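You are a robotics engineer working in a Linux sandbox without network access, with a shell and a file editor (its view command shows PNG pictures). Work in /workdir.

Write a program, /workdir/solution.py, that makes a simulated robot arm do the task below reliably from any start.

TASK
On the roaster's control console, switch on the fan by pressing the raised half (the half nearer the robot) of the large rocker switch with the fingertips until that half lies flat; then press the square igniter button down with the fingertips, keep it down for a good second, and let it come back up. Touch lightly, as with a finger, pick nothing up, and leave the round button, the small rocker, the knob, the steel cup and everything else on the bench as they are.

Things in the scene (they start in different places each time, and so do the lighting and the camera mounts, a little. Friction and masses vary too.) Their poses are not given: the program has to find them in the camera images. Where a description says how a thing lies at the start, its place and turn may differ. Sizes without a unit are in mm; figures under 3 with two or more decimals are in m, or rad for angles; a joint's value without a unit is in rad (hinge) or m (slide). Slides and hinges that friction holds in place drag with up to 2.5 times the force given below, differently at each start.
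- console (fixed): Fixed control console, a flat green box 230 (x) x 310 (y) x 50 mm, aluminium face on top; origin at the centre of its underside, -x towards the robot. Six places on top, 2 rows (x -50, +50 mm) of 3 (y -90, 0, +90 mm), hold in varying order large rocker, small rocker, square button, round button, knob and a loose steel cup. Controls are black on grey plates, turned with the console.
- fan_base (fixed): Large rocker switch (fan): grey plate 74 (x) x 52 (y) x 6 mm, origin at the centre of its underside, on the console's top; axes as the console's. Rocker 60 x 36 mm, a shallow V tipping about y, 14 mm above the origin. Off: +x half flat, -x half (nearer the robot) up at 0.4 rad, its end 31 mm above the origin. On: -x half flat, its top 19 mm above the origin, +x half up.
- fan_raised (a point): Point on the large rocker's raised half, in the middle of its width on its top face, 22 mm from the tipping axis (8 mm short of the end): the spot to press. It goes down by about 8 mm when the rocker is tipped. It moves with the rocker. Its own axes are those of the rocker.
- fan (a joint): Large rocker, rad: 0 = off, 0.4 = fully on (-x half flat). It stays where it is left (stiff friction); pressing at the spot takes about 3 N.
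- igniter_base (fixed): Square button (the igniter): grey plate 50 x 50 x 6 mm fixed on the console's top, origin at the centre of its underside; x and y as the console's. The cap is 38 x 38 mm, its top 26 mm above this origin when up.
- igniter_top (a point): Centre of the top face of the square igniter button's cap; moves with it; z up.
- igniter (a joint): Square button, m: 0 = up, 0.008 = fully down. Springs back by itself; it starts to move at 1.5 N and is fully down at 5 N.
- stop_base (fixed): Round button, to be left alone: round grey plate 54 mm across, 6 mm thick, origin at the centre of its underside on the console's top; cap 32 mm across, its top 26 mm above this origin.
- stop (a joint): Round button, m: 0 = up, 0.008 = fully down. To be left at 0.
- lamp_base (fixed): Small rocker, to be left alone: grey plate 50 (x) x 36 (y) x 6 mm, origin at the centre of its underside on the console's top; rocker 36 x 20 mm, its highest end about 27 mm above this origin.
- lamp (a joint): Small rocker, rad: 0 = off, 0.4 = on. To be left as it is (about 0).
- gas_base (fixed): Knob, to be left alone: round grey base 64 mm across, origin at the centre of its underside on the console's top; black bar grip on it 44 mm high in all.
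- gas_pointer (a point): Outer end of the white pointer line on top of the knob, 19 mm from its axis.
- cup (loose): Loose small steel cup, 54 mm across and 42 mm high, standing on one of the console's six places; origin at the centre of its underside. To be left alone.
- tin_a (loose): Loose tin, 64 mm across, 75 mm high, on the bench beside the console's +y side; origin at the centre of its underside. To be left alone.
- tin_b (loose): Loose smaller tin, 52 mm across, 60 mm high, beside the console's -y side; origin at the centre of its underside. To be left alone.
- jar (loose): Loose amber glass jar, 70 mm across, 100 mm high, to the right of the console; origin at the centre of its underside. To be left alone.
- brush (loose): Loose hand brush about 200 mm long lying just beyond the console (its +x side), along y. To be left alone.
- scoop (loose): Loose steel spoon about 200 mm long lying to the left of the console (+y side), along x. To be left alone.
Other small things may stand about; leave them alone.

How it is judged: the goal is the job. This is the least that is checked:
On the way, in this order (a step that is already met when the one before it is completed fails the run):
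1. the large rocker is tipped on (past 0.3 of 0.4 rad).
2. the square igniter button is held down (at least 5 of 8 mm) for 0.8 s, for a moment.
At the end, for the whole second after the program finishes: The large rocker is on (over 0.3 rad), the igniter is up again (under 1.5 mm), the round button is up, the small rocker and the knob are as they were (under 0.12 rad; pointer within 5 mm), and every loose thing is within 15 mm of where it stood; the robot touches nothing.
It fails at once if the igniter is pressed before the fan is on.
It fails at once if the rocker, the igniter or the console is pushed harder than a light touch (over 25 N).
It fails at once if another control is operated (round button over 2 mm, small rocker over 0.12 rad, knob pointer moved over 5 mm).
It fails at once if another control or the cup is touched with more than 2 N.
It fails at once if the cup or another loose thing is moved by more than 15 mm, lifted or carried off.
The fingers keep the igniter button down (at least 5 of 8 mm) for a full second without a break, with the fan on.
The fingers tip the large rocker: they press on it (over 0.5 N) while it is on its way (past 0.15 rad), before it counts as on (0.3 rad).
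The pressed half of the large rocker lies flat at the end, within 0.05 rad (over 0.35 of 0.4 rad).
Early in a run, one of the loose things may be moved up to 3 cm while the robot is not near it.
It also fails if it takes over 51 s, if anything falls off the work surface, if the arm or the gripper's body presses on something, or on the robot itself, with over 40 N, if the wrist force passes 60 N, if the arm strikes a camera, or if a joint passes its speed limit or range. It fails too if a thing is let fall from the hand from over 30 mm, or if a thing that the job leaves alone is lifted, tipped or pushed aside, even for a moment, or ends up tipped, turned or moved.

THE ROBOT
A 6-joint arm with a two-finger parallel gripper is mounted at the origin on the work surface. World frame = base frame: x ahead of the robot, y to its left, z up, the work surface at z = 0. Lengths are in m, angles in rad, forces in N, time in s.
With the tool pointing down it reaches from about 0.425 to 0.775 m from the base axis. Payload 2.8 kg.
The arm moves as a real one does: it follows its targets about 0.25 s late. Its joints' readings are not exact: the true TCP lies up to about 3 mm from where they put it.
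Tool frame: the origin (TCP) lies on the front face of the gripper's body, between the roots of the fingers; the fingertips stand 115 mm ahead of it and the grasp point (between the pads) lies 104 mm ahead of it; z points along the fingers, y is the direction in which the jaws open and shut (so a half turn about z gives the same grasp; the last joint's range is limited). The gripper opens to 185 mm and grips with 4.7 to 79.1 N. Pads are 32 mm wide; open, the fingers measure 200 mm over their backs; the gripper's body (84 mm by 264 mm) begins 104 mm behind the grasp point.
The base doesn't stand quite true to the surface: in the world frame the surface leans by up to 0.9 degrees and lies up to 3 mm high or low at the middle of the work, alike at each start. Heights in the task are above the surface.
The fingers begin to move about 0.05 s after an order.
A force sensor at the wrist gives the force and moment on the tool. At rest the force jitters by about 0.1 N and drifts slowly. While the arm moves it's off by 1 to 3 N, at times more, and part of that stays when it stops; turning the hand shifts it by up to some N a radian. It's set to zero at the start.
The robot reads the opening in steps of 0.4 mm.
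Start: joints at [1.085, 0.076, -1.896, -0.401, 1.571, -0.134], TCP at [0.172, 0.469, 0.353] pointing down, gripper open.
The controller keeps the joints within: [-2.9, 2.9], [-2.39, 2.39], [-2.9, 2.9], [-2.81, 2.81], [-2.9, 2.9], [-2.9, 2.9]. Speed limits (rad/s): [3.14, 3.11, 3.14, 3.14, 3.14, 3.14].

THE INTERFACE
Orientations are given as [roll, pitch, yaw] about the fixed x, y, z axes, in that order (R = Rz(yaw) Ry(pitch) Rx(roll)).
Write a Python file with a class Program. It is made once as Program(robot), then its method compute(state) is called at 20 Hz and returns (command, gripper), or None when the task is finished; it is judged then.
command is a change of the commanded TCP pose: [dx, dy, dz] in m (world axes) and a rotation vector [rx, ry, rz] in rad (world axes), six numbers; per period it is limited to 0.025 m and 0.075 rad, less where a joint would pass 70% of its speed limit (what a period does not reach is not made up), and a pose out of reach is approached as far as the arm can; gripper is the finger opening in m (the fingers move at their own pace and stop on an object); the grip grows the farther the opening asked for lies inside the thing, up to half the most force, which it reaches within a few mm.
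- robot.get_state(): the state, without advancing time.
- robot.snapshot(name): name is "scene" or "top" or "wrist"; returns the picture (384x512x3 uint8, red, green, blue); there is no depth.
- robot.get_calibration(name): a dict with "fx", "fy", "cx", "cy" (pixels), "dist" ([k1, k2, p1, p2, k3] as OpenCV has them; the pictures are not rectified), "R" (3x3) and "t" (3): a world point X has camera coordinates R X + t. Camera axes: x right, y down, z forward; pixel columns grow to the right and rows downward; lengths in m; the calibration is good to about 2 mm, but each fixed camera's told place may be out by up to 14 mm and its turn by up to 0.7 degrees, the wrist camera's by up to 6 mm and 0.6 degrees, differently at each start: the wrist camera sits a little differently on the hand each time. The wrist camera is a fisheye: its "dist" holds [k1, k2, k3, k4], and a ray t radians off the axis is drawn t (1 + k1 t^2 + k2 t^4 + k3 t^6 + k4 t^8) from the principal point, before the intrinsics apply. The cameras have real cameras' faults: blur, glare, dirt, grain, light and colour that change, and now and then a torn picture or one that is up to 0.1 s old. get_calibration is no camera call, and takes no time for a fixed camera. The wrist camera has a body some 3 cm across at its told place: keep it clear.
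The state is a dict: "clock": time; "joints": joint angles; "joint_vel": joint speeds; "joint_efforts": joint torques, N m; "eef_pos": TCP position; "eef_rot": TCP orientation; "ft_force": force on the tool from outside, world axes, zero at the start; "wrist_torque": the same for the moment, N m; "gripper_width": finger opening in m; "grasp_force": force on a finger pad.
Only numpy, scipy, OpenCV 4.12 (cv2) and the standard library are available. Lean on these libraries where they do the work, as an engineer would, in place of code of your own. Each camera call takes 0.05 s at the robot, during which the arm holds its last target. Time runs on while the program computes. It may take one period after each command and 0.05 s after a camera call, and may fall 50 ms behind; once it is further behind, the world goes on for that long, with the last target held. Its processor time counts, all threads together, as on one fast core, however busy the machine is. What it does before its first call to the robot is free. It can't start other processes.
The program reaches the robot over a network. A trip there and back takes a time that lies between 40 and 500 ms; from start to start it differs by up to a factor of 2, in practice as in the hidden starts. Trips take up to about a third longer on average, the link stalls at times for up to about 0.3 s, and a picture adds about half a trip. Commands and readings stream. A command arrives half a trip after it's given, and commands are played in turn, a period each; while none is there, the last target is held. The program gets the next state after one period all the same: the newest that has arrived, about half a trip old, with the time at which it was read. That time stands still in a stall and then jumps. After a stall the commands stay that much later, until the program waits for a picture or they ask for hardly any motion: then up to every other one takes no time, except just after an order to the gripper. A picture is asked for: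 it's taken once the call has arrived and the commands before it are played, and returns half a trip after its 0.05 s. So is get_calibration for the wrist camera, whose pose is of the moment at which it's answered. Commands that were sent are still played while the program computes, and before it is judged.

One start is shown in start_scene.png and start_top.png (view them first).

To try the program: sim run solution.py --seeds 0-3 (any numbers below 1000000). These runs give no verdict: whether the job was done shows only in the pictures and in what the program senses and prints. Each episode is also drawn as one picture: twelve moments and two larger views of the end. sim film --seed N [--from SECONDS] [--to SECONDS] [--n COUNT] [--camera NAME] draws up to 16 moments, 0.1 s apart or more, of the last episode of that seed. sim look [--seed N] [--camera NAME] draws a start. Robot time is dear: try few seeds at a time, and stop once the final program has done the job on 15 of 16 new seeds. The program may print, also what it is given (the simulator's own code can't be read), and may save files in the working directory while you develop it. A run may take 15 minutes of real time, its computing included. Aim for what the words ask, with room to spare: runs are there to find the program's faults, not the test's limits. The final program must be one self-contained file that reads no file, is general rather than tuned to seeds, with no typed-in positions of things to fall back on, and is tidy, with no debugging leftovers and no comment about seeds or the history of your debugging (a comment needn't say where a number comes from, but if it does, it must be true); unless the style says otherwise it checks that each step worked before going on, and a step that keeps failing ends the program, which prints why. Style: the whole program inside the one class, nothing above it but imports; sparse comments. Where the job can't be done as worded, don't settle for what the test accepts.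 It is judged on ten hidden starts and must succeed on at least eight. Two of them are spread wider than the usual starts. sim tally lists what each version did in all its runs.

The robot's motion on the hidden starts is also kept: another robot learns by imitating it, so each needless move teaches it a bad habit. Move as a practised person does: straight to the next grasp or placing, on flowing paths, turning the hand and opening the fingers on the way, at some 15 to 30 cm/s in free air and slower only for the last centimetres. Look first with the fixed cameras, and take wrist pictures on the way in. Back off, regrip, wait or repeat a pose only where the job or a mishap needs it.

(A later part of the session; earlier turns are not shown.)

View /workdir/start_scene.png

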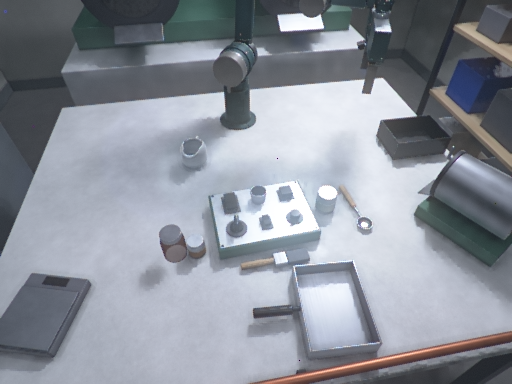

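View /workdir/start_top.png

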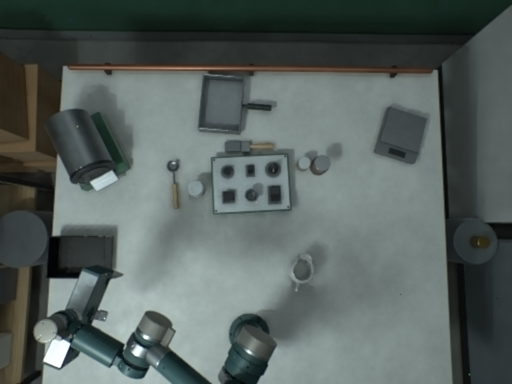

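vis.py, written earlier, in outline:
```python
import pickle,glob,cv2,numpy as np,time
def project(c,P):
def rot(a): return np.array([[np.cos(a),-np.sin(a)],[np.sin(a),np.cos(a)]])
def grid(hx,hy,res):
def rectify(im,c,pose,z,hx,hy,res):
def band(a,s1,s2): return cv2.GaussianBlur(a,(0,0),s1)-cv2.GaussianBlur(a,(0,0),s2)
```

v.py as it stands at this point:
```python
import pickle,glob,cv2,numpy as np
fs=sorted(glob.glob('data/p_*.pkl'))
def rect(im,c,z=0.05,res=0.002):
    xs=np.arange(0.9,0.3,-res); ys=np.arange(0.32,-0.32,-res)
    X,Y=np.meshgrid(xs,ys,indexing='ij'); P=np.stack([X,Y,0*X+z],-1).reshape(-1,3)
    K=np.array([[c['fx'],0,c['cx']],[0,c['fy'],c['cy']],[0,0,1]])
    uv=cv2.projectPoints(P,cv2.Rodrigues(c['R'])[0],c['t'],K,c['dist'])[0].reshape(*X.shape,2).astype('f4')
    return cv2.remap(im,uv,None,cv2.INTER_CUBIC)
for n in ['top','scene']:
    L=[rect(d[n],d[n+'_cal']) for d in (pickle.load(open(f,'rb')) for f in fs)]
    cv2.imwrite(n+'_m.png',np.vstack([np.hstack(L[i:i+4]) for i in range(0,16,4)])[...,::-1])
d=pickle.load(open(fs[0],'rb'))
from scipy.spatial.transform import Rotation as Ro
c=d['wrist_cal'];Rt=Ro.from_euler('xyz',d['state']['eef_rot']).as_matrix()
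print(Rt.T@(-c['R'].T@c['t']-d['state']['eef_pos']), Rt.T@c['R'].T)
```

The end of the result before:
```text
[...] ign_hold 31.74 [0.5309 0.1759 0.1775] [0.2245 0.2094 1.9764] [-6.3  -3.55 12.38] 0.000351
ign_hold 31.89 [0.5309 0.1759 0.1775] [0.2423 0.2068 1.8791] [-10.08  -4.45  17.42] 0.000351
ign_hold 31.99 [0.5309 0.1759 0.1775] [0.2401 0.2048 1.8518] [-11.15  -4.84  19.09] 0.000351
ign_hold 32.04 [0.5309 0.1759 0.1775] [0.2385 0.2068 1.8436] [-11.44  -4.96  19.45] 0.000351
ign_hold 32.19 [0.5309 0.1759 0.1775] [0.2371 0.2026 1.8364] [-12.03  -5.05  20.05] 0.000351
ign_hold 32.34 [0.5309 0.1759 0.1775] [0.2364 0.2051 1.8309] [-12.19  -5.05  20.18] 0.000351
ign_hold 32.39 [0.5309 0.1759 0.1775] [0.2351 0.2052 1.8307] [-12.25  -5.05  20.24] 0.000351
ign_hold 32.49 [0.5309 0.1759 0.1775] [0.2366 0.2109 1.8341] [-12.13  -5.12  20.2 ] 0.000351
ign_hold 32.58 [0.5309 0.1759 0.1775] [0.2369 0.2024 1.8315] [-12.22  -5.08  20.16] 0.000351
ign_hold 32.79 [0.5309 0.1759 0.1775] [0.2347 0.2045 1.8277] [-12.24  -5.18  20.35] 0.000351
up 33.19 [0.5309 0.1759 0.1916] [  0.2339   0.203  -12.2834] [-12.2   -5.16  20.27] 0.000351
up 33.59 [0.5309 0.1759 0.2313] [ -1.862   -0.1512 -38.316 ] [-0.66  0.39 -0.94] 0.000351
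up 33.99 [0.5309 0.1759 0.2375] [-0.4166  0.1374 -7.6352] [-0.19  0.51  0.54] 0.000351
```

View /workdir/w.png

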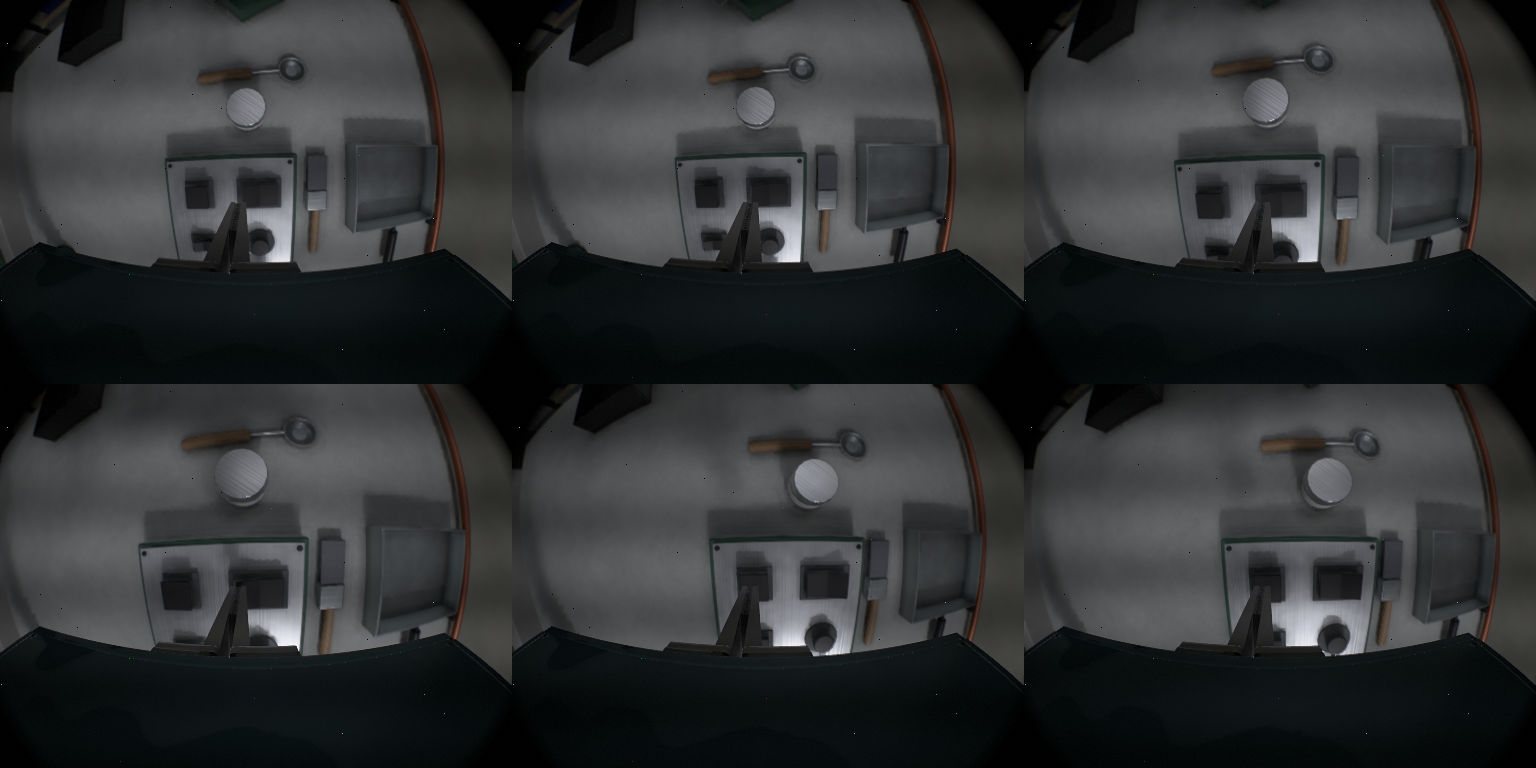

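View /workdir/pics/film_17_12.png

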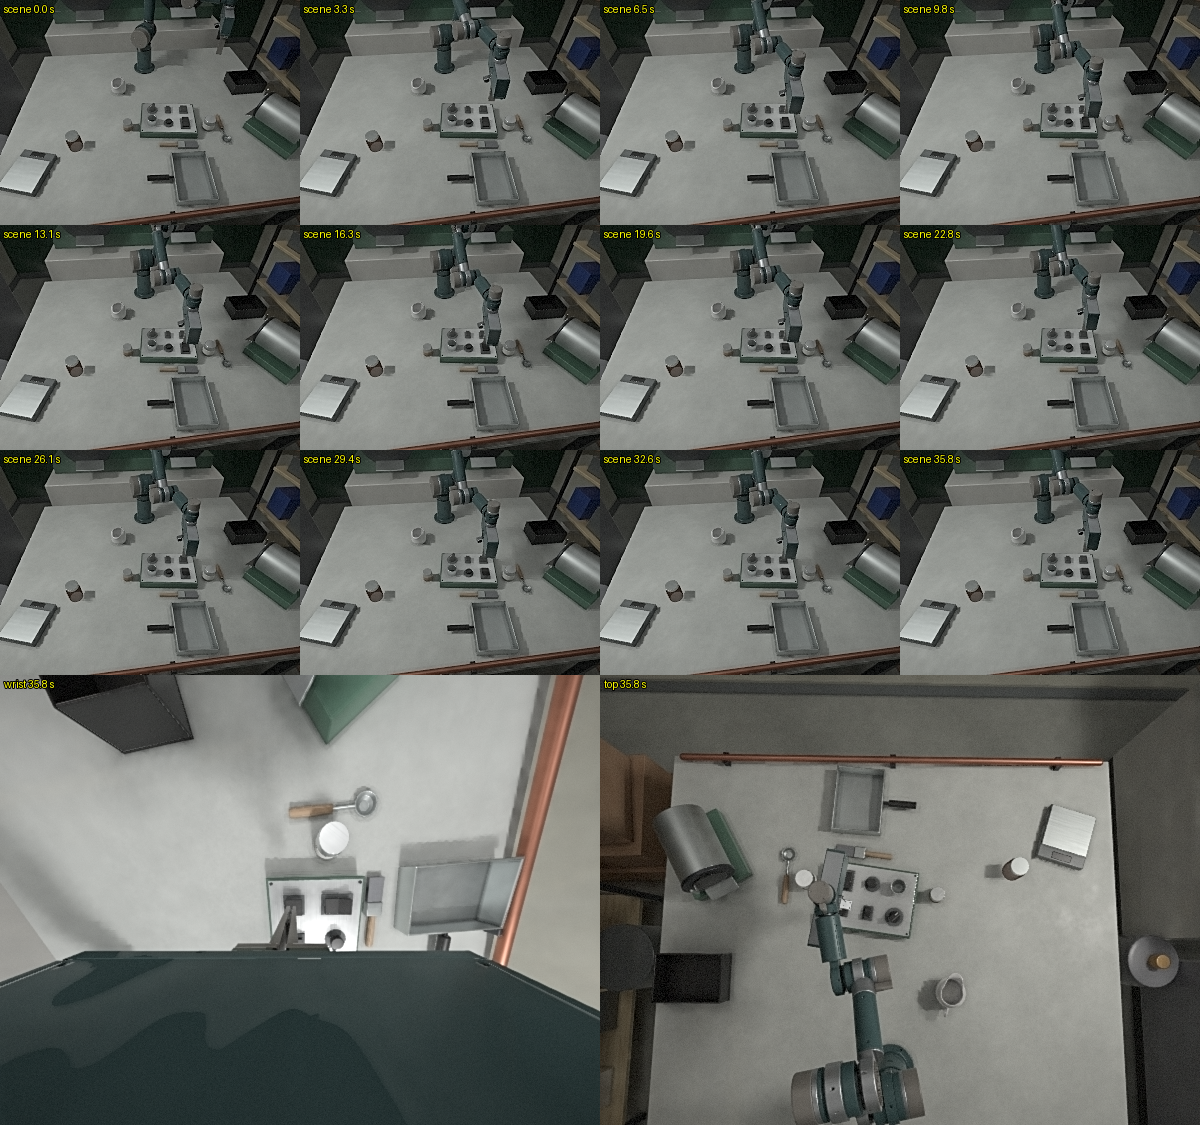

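```bash
cd /workdir; cat > b.py <<'E'
from vis import *
from scipy.spatial.transform import Rotation as Ro
D=pickle.load(open(sorted(glob.glob('data/e_*'))[-1],'rb')); d=pickle.load(open(sorted(glob.glob('data/p_*'))[0],'rb'))
out=[]
for im,c,st in [(d['wrist'],d['wrist_cal'],d['state']),(D['pics'][0][0],D['pics'][0][1],D['pics'][0][4]),(D['pics'][2][0],D['pics'][2][1],D['pics'][2][4]),(D['pics'][4][0],D['pics'][4][1],D['pics'][4][4])]:
    Rt=Ro.from_euler('xyz',st['eef_rot']).as_matrix(); w=st['gripper_width']/2
    P=np.array([[x,s*(w+y),z] for x in(-.016,.016) for s in(-1,1) for y in(0,.0075) for z in(.115,)]+[[x,s*w,.093] for x in(-.016,.016) for s in(-1,1)])
    uv=project(c,P@Rt.T+st['eef_pos'])
    im=(255*(im/im[180:290,90:390].max())**.6).clip(0,255).astype('u1')
    z=cv2.resize(im[180:290,90:390],None,fx=5,fy=5,interpolation=cv2.INTER_CUBIC)
    for u in uv: cv2.circle(z,tuple(((u-[90,180]+.5)*5).astype(int).tolist()),2,(255,0,0),-1)
    out.append(z)
cv2.imwrite('w.png',np.vstack(out[:2])[...,::-1]);cv2.imwrite('w2.png',np.vstack(out[2:])[...,::-1])
E
python3 b.py
```

View /workdir/w.png

View /workdir/w2.png

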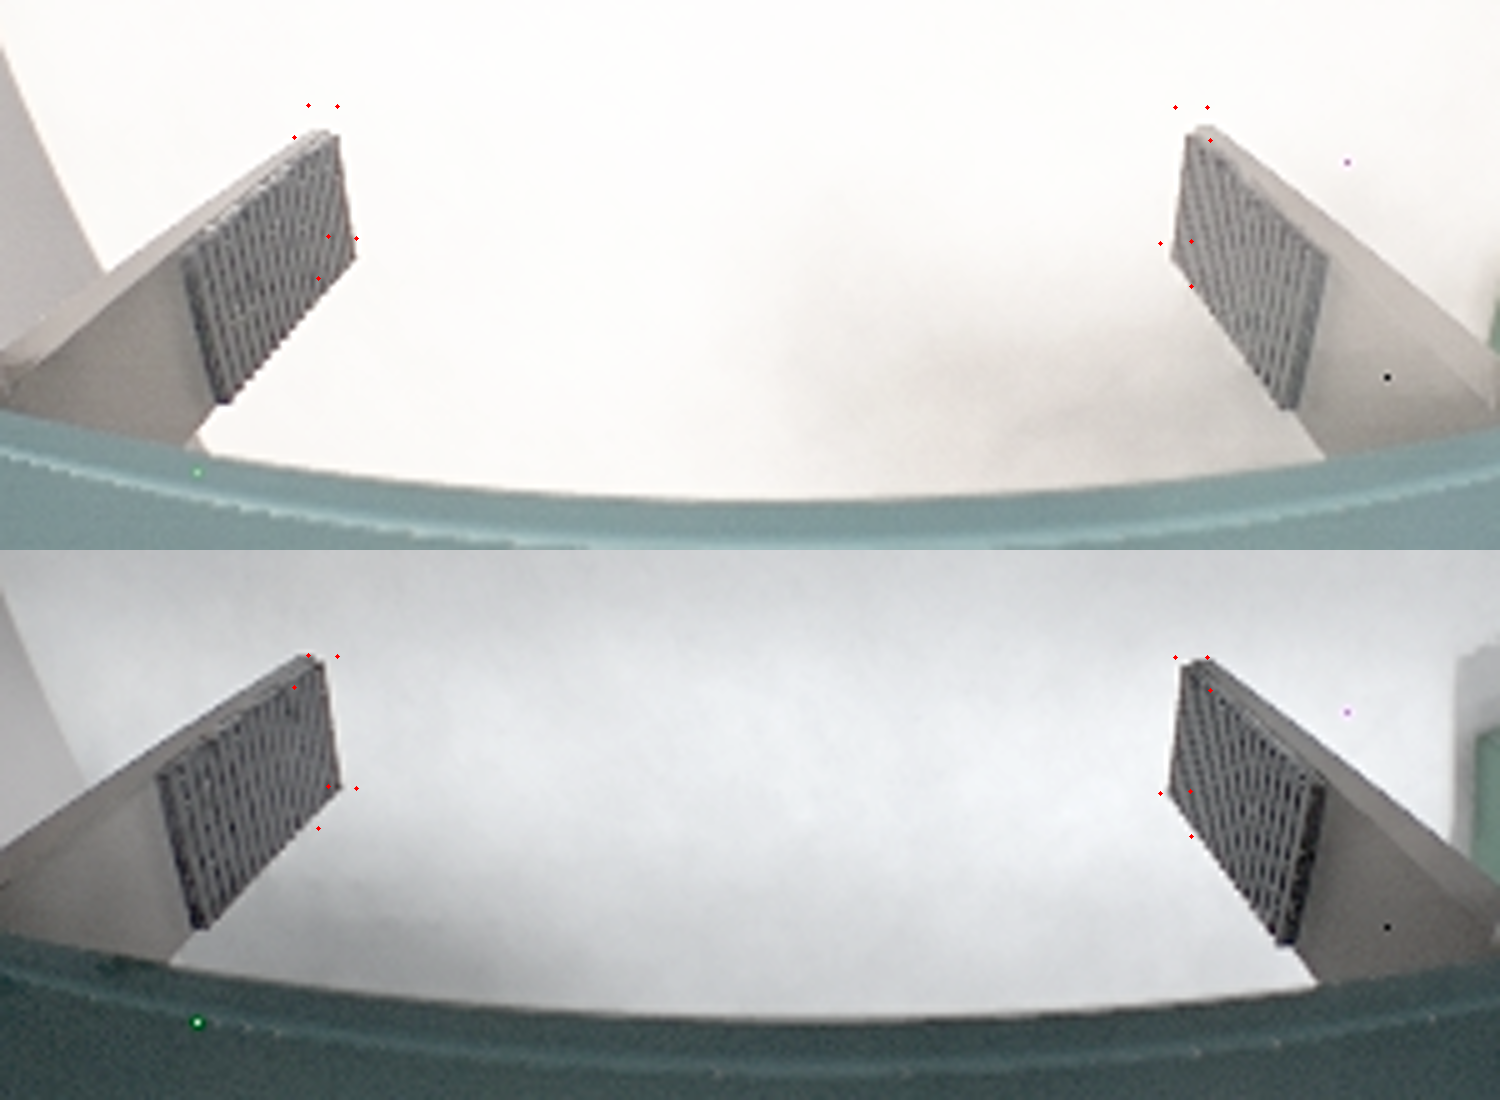

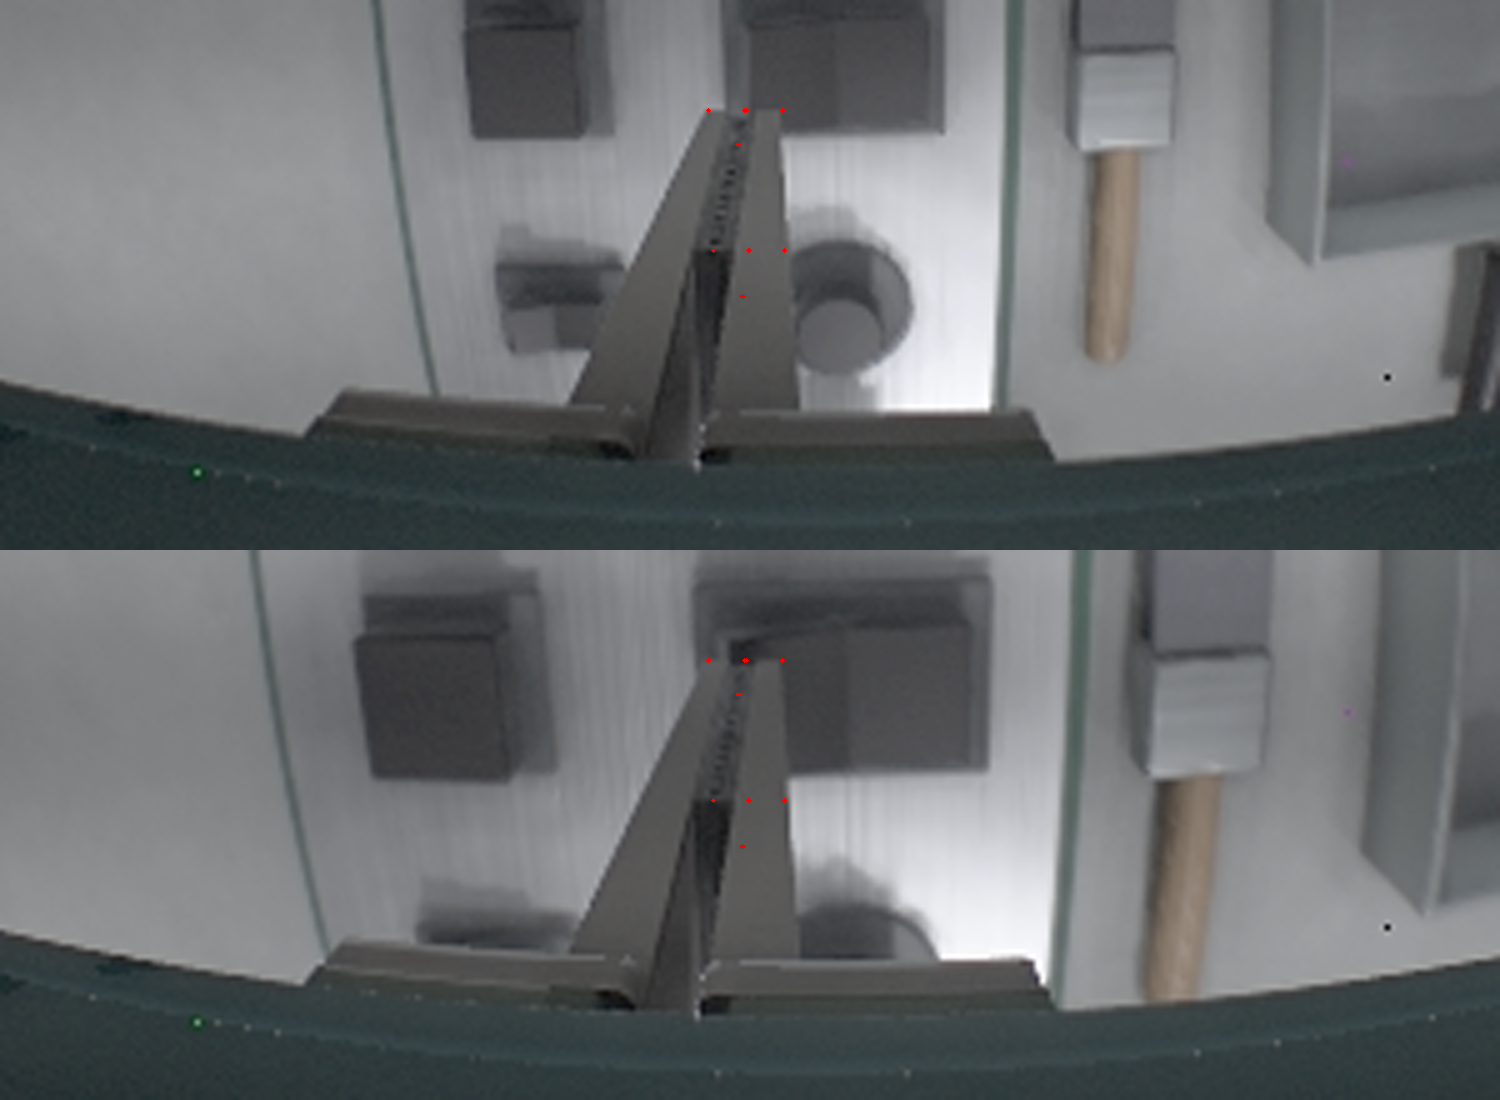

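```bash
cd /workdir; cat > solution.py <<'E'
import cv2
import numpy as np
from scipy.optimize import linear_sum_assignment
from scipy.spatial.transform import Rotation


class Program:
    """Tips the fan rocker on, then holds the igniter down, with the shut fingertips."""

    class Failure(Exception):
        pass

    DT = 0.05
    UP = np.array([0.0, 0.0, 1.0])
    FINGER = 0.115
    FACE = 0.050
    PLACES = np.array([[x, y] for x in (-0.05, 0.05) for y in (-0.09, 0.0, 0.09)])
    FAN, IGNITER, CUP = 0, 1, 5
    NAMES = ("large rocker", "square button")

    # Per control: fingertip aim in the console's axes and height of first touch above the face.
    AIM = (np.array([-0.018, 0.0]), np.zeros(2))
    TOUCH = (0.0305, 0.026)
    ROCKER_TRAVEL = 0.011
    BUTTON_DEPTH = 0.0072
    SLANT = 0.55
    HOLD = 1.2

    HOVER = 0.045
    MARGIN = 0.009
    CRUISE, FEEL, CREEP = 0.28, 0.016, 0.0018
    ACCEL = 0.6
    LEAD = 0.0055
    FORCE_LIMIT = 15.0

    def __init__(self, robot):
        cv2.setNumThreads(1)
        self.robot = robot
        self.models = self.control_models()
        self.console_templates = [(yaw, self.console_template(yaw)) for yaw in np.radians(np.arange(-66, 67, 3))]
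        self.steps = self.run()

    def compute(self, state):
        self.state = state
        command = next(self.steps, None)
        return None if command is None else (command, 0.0)

    # ---- the job

    def run(self):
        self.target = self.tip()
        self.turn = Rotation.from_euler("xyz", self.state["eef_rot"])
        try:
            self.survey()
            self.calibrate_wrist()
            yield from self.swing(self.spot(self.FAN) + self.HOVER * self.UP)
            yield from self.operate(self.FAN, self.tip_rocker)
            yield from self.operate(self.IGNITER, self.hold_button)
            print("done")
        except self.Failure as why:
            print("stopped:", why)
        if self.target[2] < self.FACE + 0.06:
            yield from self.follow(np.array([self.target, np.r_[self.target[:2], self.FACE + 0.08]]), start=0.03)
        for _ in range(4):
            yield np.zeros(6)

    def operate(self, kind, press):
        for _ in range(4):
            if kind not in self.confirmed:
                yield from self.hop(self.spot(kind) + self.HOVER * self.UP)
                self.inspect()
            if kind in self.confirmed:
                if (yield from press()):
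                    return
                self.confirmed.discard(kind)
        raise self.Failure(f"could not {'work' if self.last_confirmed == kind else 'make out'} the {self.NAMES[kind]}")

    def tip_rocker(self):
        # The raised end swings towards the robot as it sinks; pressing that way spares the drag.
        spot = self.spot(self.FAN)
        away = self.planar(self.pose[2])[:, 0] + spot[:2] / np.linalg.norm(spot[:2])
        down = np.r_[-self.SLANT * away / np.linalg.norm(away), -1.0]
        touch = yield from self.feel(spot, down)
        if touch is None:
            return False
        top, rest = touch
        loads = []
        while self.target[2] > top - self.ROCKER_TRAVEL - 0.006:
            load, depth = self.load(rest), top - self.tip()[2]
            if depth < self.ROCKER_TRAVEL - 0.003:
                loads.append(load)
            elif load > max(np.median(loads[-5:] or [4.0]) + 3.0, 5.5):
                print(f"rocker flat after {depth * 1e3:.1f} mm")
                return True
            if self.overloaded(rest):
                break
            yield self.push(down, self.target[2] - (top - self.ROCKER_TRAVEL + 0.001))
        print(f"rocker did not come to rest as it should ({(top - self.tip()[2]) * 1e3:.1f} mm)")
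        return False

    def hold_button(self):
        touch = yield from self.feel(self.spot(self.IGNITER), -self.UP)
        if touch is None:
            return False
        top, rest = touch
        since = None
        while self.target[2] > top - self.BUTTON_DEPTH - 0.006 and not self.overloaded(rest):
            load, depth = self.load(rest), top - self.tip()[2]
            if depth > 0.006 and load > 3.3:
                since = since or self.state["clock"]
                if self.state["clock"] - since > self.HOLD:
                    print(f"button held {depth * 1e3:.1f} mm down with {load:.1f} N")
                    return True
            else:
                since = None
            if load > 7.0:
                yield self.command(self.target + self.CREEP * self.DT * self.UP)
            elif since and depth > self.BUTTON_DEPTH - 0.0006:
                yield np.zeros(6)
            else:
                yield self.push(-self.UP, self.target[2] - (top - self.BUTTON_DEPTH + 0.0005))
        print(f"button did not go down as it should ({(top - self.tip()[2]) * 1e3:.1f} mm)")
        return False

    # ---- touch

    def feel(self, spot, down):
        """Comes down on the spot until the force steps up; returns that height and the force before it."""
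        yield from self.hop(spot - self.MARGIN * down, end=self.FEEL)
        heights, forces = [], []
        while self.target[2] > spot[2] - self.MARGIN - self.LEAD - 0.003:
            heights.append(self.tip()[2])
            forces.append(np.array(self.state["ft_force"]))
            if len(forces) > 4 and heights[-1] < spot[2] + self.MARGIN:
                rest = np.median(forces[-7:-2], axis=0)
                if self.load(rest) > 1.0:
                    return (heights[-1] + heights[-2]) / 2, rest
            yield self.push(down, np.inf)
        print("felt nothing at the expected height")
        return None

    def push(self, down, left):
        """One period of pressing: slows to a creep as `left` runs out, and never runs far ahead of the arm."""
        speed = np.clip(left / 0.12, self.CREEP, self.FEEL)
        lead = self.LEAD if left > 0 else self.LEAD / 2
        room = lead - (self.tip()[2] - self.target[2])
        return self.command(self.target + down * np.clip(room, 0.0, speed * self.DT))

    def load(self, rest):
        return self.state["ft_force"][2] - rest[2]

    def overloaded(self, rest):
        return np.linalg.norm(self.state["ft_force"] - rest) > self.FORCE_LIMIT

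    # ---- motion of the fingertips

    def tip(self):
        return self.state["eef_pos"] + Rotation.from_euler("xyz", self.state["eef_rot"]).apply(self.FINGER * self.UP)

    def command(self, target, turn=None):
        turn = self.turn if turn is None else turn
        reach = self.FINGER * self.UP
        shift = target - turn.apply(reach) - self.target + self.turn.apply(reach)
        spin = (turn * self.turn.inv()).as_rotvec()
        self.target, self.turn = target, turn
        return np.r_[shift, spin]

    def follow(self, path, start=0.0, end=0.0):
        """Runs along a polyline, turning the hand square to the console on the way."""
        along = np.r_[0.0, np.cumsum(np.linalg.norm(np.diff(path, axis=0), axis=1))]
        first = self.turn
        spin = (Rotation.from_euler("xyz", [np.pi, 0.0, self.pose[2]]) * first.inv()).as_rotvec()
        done, speed = 0.0, start
        while done < along[-1]:
            braking = np.sqrt(end ** 2 + 2 * self.ACCEL * (along[-1] - done)) - self.ACCEL * self.DT / 2
            speed = max(min(speed + self.ACCEL * self.DT, self.CRUISE, braking), self.FEEL)
            done = min(done + speed * self.DT, along[-1])
            share = min(1.15 * done / along[-1], 1.0)
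            point = np.array([np.interp(done, along, axis) for axis in path.T])
            yield self.command(point, Rotation.from_rotvec(spin * share) * first)

    @staticmethod
    def bezier(a, b, c, d):
        u = np.linspace(0, 1, 120)[:, None]
        return (1 - u) ** 3 * a + 3 * u * (1 - u) ** 2 * b + 3 * u ** 2 * (1 - u) * c + u ** 3 * d

    def swing(self, goal):
        """Sweeps round the base and arrives from above."""
        a, d = (np.array([np.hypot(p[0], p[1]), np.arctan2(p[1], p[0]), p[2]]) for p in (self.target, goal))
        radius, bearing, z = self.bezier(a, (a + d) / 2 + 0.04 * self.UP, d + 0.09 * self.UP, d).T
        yield from self.follow(np.c_[radius * np.cos(bearing), radius * np.sin(bearing), z])

    def hop(self, goal, end=0.0):
        """Moves above the console, arching over the controls when the way is long."""
        a = self.target
        if np.linalg.norm(goal - a) < 0.001:
            return
        span = np.linalg.norm((goal - a)[:2])
        if span > 0.045:
            b, c = (np.r_[p[:2], max(p[2], self.FACE + 0.095)] for p in (a, goal))
        else:
            b, c = (np.r_[p[:2], z] for p, z in ((a, (2 * a[2] + goal[2]) / 3), (goal, max(a[2], goal[2]))))
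        yield from self.follow(self.bezier(a, b, c, goal), start=0.03, end=end)

    # ---- finding things

    def spot(self, kind):
        place = self.PLACES[self.layout[kind]] + self.AIM[kind]
        return np.r_[self.pose[:2] + self.planar(self.pose[2]) @ place, self.FACE + self.TOUCH[kind]]

    def survey(self):
        """Finds the console, and which control is where, with the fixed cameras."""
        self.confirmed, self.last_confirmed = set(), None
        self.evidence, best = np.zeros((6, 6)), 0.0
        for name in ("top", "top", "scene", "top", "scene"):
            camera = self.robot.get_calibration(name)
            picture = self.log_grey(self.robot.snapshot(name))
            score, pose = self.find_console(picture, camera)
            if score > max(best, 0.4):
                best, self.pose = score, pose
            if best:
                slack = 0.012 if self.pose is pose else 0.03
                self.evidence += self.match_controls(picture, camera, 0.002, slack).max(axis=(2, 3))
                if min(self.assign()) > 0.15 and best > 0.5:
                    return
        if not best:
            raise self.Failure("could not find the console")

    def assign(self):
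        """Sets the likeliest layout; returns by how much the rocker's and the button's places beat any other."""
        def solve(table):
            kinds, places = linear_sum_assignment(table.T, maximize=True)
            return places, table[places, kinds].sum()

        self.layout, total = solve(self.evidence)
        margins = []
        for kind in (self.FAN, self.IGNITER):
            table = self.evidence.copy()
            table[self.layout[kind], kind] = -1e3
            margins.append(total - solve(table)[1])
        return margins

    def calibrate_wrist(self):
        """Places the wrist camera on the hand from where it sees the open fingertips."""
        told = self.robot.get_calibration("wrist")
        hand = Rotation.from_euler("xyz", self.state["eef_rot"]).as_matrix()
        self.mount = dict(told, R=told["R"] @ hand, t=told["R"] @ self.state["eef_pos"] + told["t"])
        for _ in range(2):
            picture = self.band(self.log_grey(self.robot.snapshot("wrist")), 0.7, 3)
            rows, sums, scores = [], [], []
            for side in (-1, 1):
                inner = side * self.state["gripper_width"] / 2
                corner = np.array([0.0, inner, self.FINGER])
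                pixel = self.project(self.mount, corner)
                u, v = np.round(pixel).astype(int)
                shape = self.outline(self.project(self.mount, self.finger(inner, side)), picture.shape)
                template = -self.band(shape, 0.8, 3)[v - 22:v + 23, u - 22:u + 23]
                match = cv2.matchTemplate(picture[v - 36:v + 37, u - 36:u + 37], template, cv2.TM_CCOEFF_NORMED)
                seen = pixel + self.peak(match)[::-1]
                ray = cv2.fisheye.undistortPoints(seen[None, None], self.intrinsics(told), np.array(told["dist"]))[0, 0]
                across = np.c_[np.eye(2), -ray]
                rows.append(across)
                sums.append(-across @ (self.mount["R"] @ corner + self.mount["t"]))
                scores.append(match.max())
            shift = np.linalg.lstsq(np.vstack(rows), np.concatenate(sums), rcond=None)[0]
            if min(scores) > 0.4 and np.linalg.norm(shift) < 0.015:
                self.mount["t"] = self.mount["t"] + shift
                return
        print("fingertips not made out; using the wrist camera's told place")

    def inspect(self):
        """Corrects the console's pose and layout with a wrist picture."""
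        picture = self.log_grey(self.robot.snapshot("wrist"))
        state = self.robot.get_state()
        R = self.mount["R"] @ Rotation.from_euler("xyz", state["eef_rot"]).as_matrix().T
        camera = dict(self.mount, R=R, t=self.mount["t"] - R @ state["eef_pos"])
        res, slack, near = 0.0015, 0.045, 5
        maps = self.match_controls(picture, camera, res, slack, self.clear_view(picture.shape))

        # The controls vote for a common shift; each is then placed by its own best match close to it.
        spread = np.array([[cv2.dilate(m, np.ones((5, 5))) for m in place] for place in maps])
        votes = np.maximum(spread[:, :self.CUP].max(axis=1), 0) ** 2
        middle = np.array(votes.shape[1:]) // 2
        i, j = np.clip(np.unravel_index(votes.sum(axis=0).argmax(), votes.shape[1:]), near, 2 * middle - near)
        maps = maps[:, :, i - near:i + near + 1, j - near:j + near + 1]
        scores = maps.max(axis=(2, 3))
        self.evidence += scores
        margins = self.assign()
        good = [(p, k) for k, p in enumerate(self.layout[:self.CUP]) if scores[p, k] > 0.45]
        if len(good) < 2:
            return
        model = np.array([self.PLACES[p] for p, _ in good]) @ [1, 1j]
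        seen = model + np.array([(self.peak(maps[p, k]) + [i, j] - middle) * res for p, k in good]) @ [1, 1j]
        gain, offset = np.polyfit(model, seen, 1)
        if abs(gain - 1) > 0.1 or np.abs(gain * model + offset - seen).max() > 0.005:
            return

        # A wrong height shows as a scaling about the point below the camera.
        below = (-R.T @ camera["t"])[:2]
        centre = self.pose[:2] + self.planar(self.pose[2]) @ [offset.real, offset.imag]
        self.pose = np.r_[below + (centre - below) / abs(gain), self.pose[2] + np.angle(gain)]
        self.confirmed = {k for p, k in good if k <= self.IGNITER and margins[k] > 0.15 and scores[p].argmax() == k}

    def find_console(self, picture, camera):
        res, centre = 0.004, np.array([0.58, 0.0, 0.0])
        view = self.band(self.rectify(picture, camera, centre, self.FACE + 0.005, (0.42, 0.55), res), 0.8, 5)
        matches = [(cv2.matchTemplate(view, t, cv2.TM_CCOEFF_NORMED), yaw) for yaw, t in self.console_templates]
        match, yaw = max(matches, key=lambda m: m[0].max())
        return match.max(), centre + np.r_[self.peak(match) * res, yaw]

    def match_controls(self, picture, camera, res, slack, clear=None):
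        """Correlation maps [place, control, x shift, y shift] in the plane of the console's face."""
        half, reach = round(0.044 / res), round((0.044 + slack) / res)
        size = np.array([0.05, 0.09]) + (reach + 1) * res
        view = self.rectify(picture, camera, self.pose, self.FACE, size, res)
        weight = np.ones_like(view)
        if clear is not None:
            weight = self.rectify(clear, camera, self.pose, self.FACE, size, res).clip(0, 1)
        mean = cv2.GaussianBlur(view * weight, (0, 0), 3) / (cv2.GaussianBlur(weight, (0, 0), 3) + 1e-4)
        view = cv2.GaussianBlur((view - mean) * weight, (0, 0), 0.5)
        # Faint texture keeps the correlation defined, and low, where the hand hides the view.
        view += np.random.default_rng(0).normal(0, 0.01, view.shape).astype(np.float32)
        eye = -camera["R"].T @ camera["t"]
        eye = np.r_[(eye[:2] - self.pose[:2]) @ self.planar(self.pose[2]), eye[2] - self.FACE]
        maps = []
        for place in self.PLACES:
            cell = np.round(place / res)
            i, j = cell.astype(int) + np.array(view.shape) // 2
            patch = view[i - reach:i + reach + 1, j - reach:j + reach + 1]
            maps.append([])
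            for model in self.models:
                template = np.zeros((2 * half + 1,) * 2, np.float32)
                for corners, darkness in model:
                    flat = eye[:2] + (corners[:, :2] + place - eye[:2]) * eye[2] / (eye[2] - corners[:, 2:])
                    cover = self.outline((flat / res - cell + half)[:, ::-1], template.shape)
                    template = np.minimum(template, -darkness * cover)
                maps[-1].append(cv2.matchTemplate(patch, self.band(template, 1, 3), cv2.TM_CCOEFF_NORMED))
        return np.array(maps)

    def clear_view(self, shape):
        """1 where the wrist camera sees past the hand."""
        fingers = np.vstack([self.finger(0.0, side) for side in (-1, 1)])
        hidden = cv2.dilate(self.outline(self.project(self.mount, fingers), shape), np.ones((7, 7)))
        root = self.project(self.mount, np.array([0.016, 0.0, 0.012]))
        hidden[int(root[1]):] = 1
        return 1 - hidden

    # ---- shapes

    def finger(self, inner, side):
        sections = ((self.FINGER, 0.0075), (0.0, 0.013))
        return np.array([[x, inner + side * y, z] for x in (-0.016, 0.016) for z, back in sections for y in (0, back)])

    @staticmethod
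    def control_models():
        """Convex parts and their darkness: large rocker, square button, round button, small rocker, knob, cup."""
        def block(x0, x1, width, low, high0, high1):
            section = ((x0, low), (x1, low), (x0, high0), (x1, high1))
            return np.array([[x, y, z] for y in (-width / 2, width / 2) for x, z in section]) / 1e3

        def drum(across, low, high):
            turn = np.linspace(0, 2 * np.pi, 32, endpoint=False)
            return np.array([[across / 2 * np.cos(a), across / 2 * np.sin(a), z] for a in turn for z in (low, high)]) / 1e3

        grey, black = 0.6, 1.0
        return [
            [(block(-37, 37, 52, 0, 6, 6), grey), (block(-28, 0, 36, 10, 31, 19), black), (block(0, 30, 36, 6, 19, 19), black)],
            [(block(-25, 25, 50, 0, 6, 6), grey), (block(-19, 19, 38, 6, 26, 26), black)],
            [(drum(54, 0, 6), grey), (drum(32, 6, 26), black)],
            [(block(-25, 25, 36, 0, 6, 6), grey), (block(-17, 0, 20, 10, 27, 19), black), (block(0, 18, 20, 6, 19, 19), black)],
            [(drum(64, 0, 6), grey), (drum(40, 6, 22), black)],
            [(drum(54, 0, 42), grey)],
        ]

    def console_template(self, yaw):
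        """The dark rim and six dark blobs, as seen from above."""
        points = self.grid((0.2, 0.2), 0.004) @ self.planar(yaw)
        dark = np.exp(-(np.max(np.abs(points) - [0.112, 0.152], axis=-1) / 0.004) ** 2)
        for place in self.PLACES:
            dark += np.clip((0.031 - np.linalg.norm(points - place, axis=-1)) / 0.008, 0, 1)
        return self.band(-dark.astype(np.float32), 0.8, 5)

    # ---- picture tools

    @staticmethod
    def planar(angle):
        return np.array([[np.cos(angle), -np.sin(angle)], [np.sin(angle), np.cos(angle)]])

    @staticmethod
    def grid(half, res):
        axes = [np.arange(-round(h / res), round(h / res) + 1) * res for h in half]
        return np.stack(np.meshgrid(*axes, indexing="ij"), axis=-1)

    @staticmethod
    def intrinsics(camera):
        return np.array([[camera["fx"], 0, camera["cx"]], [0, camera["fy"], camera["cy"]], [0, 0, 1]])

    def project(self, camera, points):
        local = points.reshape(-1, 3) @ camera["R"].T + camera["t"]
        K, dist = self.intrinsics(camera), np.array(camera["dist"], float)
        if len(dist) == 4:
            pixels = cv2.fisheye.distortPoints((local[:, :2] / local[:, 2:])[None], K, dist)
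        else:
            pixels = cv2.projectPoints(local, np.zeros(3), np.zeros(3), K, dist)[0]
        return pixels.reshape(points.shape[:-1] + (2,))

    def rectify(self, picture, camera, pose, z, half, res):
        """The plane at height z around the pose; rows run along its x, columns along its y."""
        flat = self.grid(half, res) @ self.planar(pose[2]).T + pose[:2]
        pixels = self.project(camera, np.dstack([flat, np.full(flat.shape[:2], z)]))
        return cv2.remap(picture, pixels.astype(np.float32), None, cv2.INTER_CUBIC, borderMode=cv2.BORDER_REPLICATE)

    @staticmethod
    def outline(pixels, shape):
        canvas = np.zeros(shape, np.uint8)
        cv2.fillConvexPoly(canvas, cv2.convexHull(np.round(pixels * 16).astype(np.int32)), 255, cv2.LINE_AA, 4)
        return canvas.astype(np.float32) / 255

    @staticmethod
    def log_grey(picture):
        return np.log(cv2.cvtColor(picture, cv2.COLOR_RGB2GRAY).astype(np.float32) + 8)

    @staticmethod
    def band(picture, fine, coarse):
        return cv2.GaussianBlur(picture, (0, 0), fine) - cv2.GaussianBlur(picture, (0, 0), coarse)

    @staticmethod
    def peak(match):
        """Row and column of the best match from the map's middle, to a fraction of a cell."""
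        weight = np.maximum(match - match.max() + 0.05, 0)
        cells = np.indices(match.shape).reshape(2, -1).T
        close = np.abs(cells - np.unravel_index(match.argmax(), match.shape)).max(axis=1) <= 2
        return np.average(cells, axis=0, weights=weight.ravel() * close) - (np.array(match.shape) - 1) / 2
E
cat > wrap.txt <<'E'

import pickle, time
Base = Program
class Rec:
    def __init__(s, r, D): s.r=r; s.D=D
    def snapshot(s,n):
        im=s.r.snapshot(n); s.D['pics'].append((n,im,s.r.get_state())); return im
    def get_state(s): return s.r.get_state()
    def get_calibration(s,n):
        c=s.r.get_calibration(n); s.D['cal'][n]=c; return c
class Program(Base):
    def __init__(s,r):
        s.D={'pics':[],'cal':{},'log':[],'insp':[]}; s.raw=r; super().__init__(Rec(r,s.D))
    def inspect(s):
        a=(s.pose.copy(),s.evidence.copy(),s.layout.copy(),dict(s.mount),len(s.D['pics'])); super().inspect()
        s.D['insp'].append((a,s.pose.copy(),set(s.confirmed))); print('inspect',a[0].round(4),s.pose.round(4),s.layout,s.confirmed)
    def compute(s,st):
        c=super().compute(st)
        g=s.steps; tag=''
        while g is not None and g.gi_frame is not None: tag=g.gi_code.co_name; g=g.gi_yieldfrom
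        s.D['log'].append((tag,s.target.copy(),s.tip(),st))
        if c is None:
            s.D['end']=(s.raw.snapshot('wrist'),s.raw.get_state()); s.D['mount']=s.mount; s.D['pose']=s.pose; s.D['layout']=s.layout
            f='data/r_%d.pkl'%(time.time()*1000); pickle.dump(s.D,open(f,'wb')); print(f)
        return c
E
cat > off.py <<'E'
import pickle,glob,numpy as np,time,cv2
from solution import Program
class R:
    def __init__(s,d): s.d=d; s.n=0
    def snapshot(s,n): s.n+=1; return s.d[n]
    def get_calibration(s,n): return s.d[n+'_cal']
for f in sorted(glob.glob('data/p_*.pkl')):
    d=pickle.load(open(f,'rb')); r=R(d); p=Program(r); p.state=d['state']; t=time.process_time(); p.survey()
    print(r.n,p.pose.round(3),p.layout,np.round(p.assign(),2),round(time.process_time()-t,3))
    if 'wrist' in d:
        p.calibrate_wrist(); print(-p.mount['R'].T@p.mount['t'])
D=pickle.load(open(sorted(glob.glob('data/e_*'))[-1],'rb'))
p=Program(R({'wrist':D['pics'][0][0],'wrist_cal':D['pics'][0][1]})); p.state=D['pics'][0][4]; p.calibrate_wrist(); print(-p.mount['R'].T@p.mount['t'])
E
python3 off.py
```

```text
1 [ 0.554  0.006 -0.367] [1 4 0 5 2 3] [0.3  0.22] 0.19
[ 0.08415199  0.01273804 -0.08772834]
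1 [0.474 0.162 0.314] [4 3 0 5 2 1] [0.32 0.34] 0.165
1 [ 0.547 -0.063 -0.157] [0 2 3 4 1 5] [0.45 0.4 ] 0.168
1 [ 0.543 -0.15  -0.314] [2 3 0 1 5 4] [0.39 0.3 ] 0.167
1 [ 0.518  0.084 -0.419] [0 5 1 3 4 2] [0.32 0.38] 0.169
1 [ 0.586  0.026 -0.052] [1 2 3 0 5 4] [0.27 0.28] 0.166
1 [ 0.543 -0.072 -0.052] [2 4 5 3 0 1] [0.22 0.36] 0.166
1 [ 0.522  0.062 -0.157] [3 0 1 5 2 4] [0.36 0.37] 0.171
1 [0.587 0.136 0.   ] [5 0 4 2 3 1] [0.29 0.29] 0.17
1 [ 0.573 -0.144  0.   ] [4 1 2 5 3 0] [0.39 0.31] 0.17
1 [ 0.597 -0.095  0.524] [5 1 2 3 0 4] [0.38 0.35] 0.169
1 [ 0.567  0.086 -0.157] [5 2 4 1 0 3] [0.38 0.38] 0.168
1 [0.486 0.082 0.105] [5 4 3 1 0 2] [0.37 0.37] 0.166
1 [ 0.585  0.115 -0.576] [1 2 4 3 0 5] [0.48 0.45] 0.168
1 [ 0.527 -0.038  0.262] [2 4 1 3 0 5] [0.4  0.38] 0.171
1 [ 0.534  0.001 -0.262] [2 1 5 0 4 3] [0.44 0.44] 0.172
[ 0.07912208  0.01485772 -0.08667899]
```

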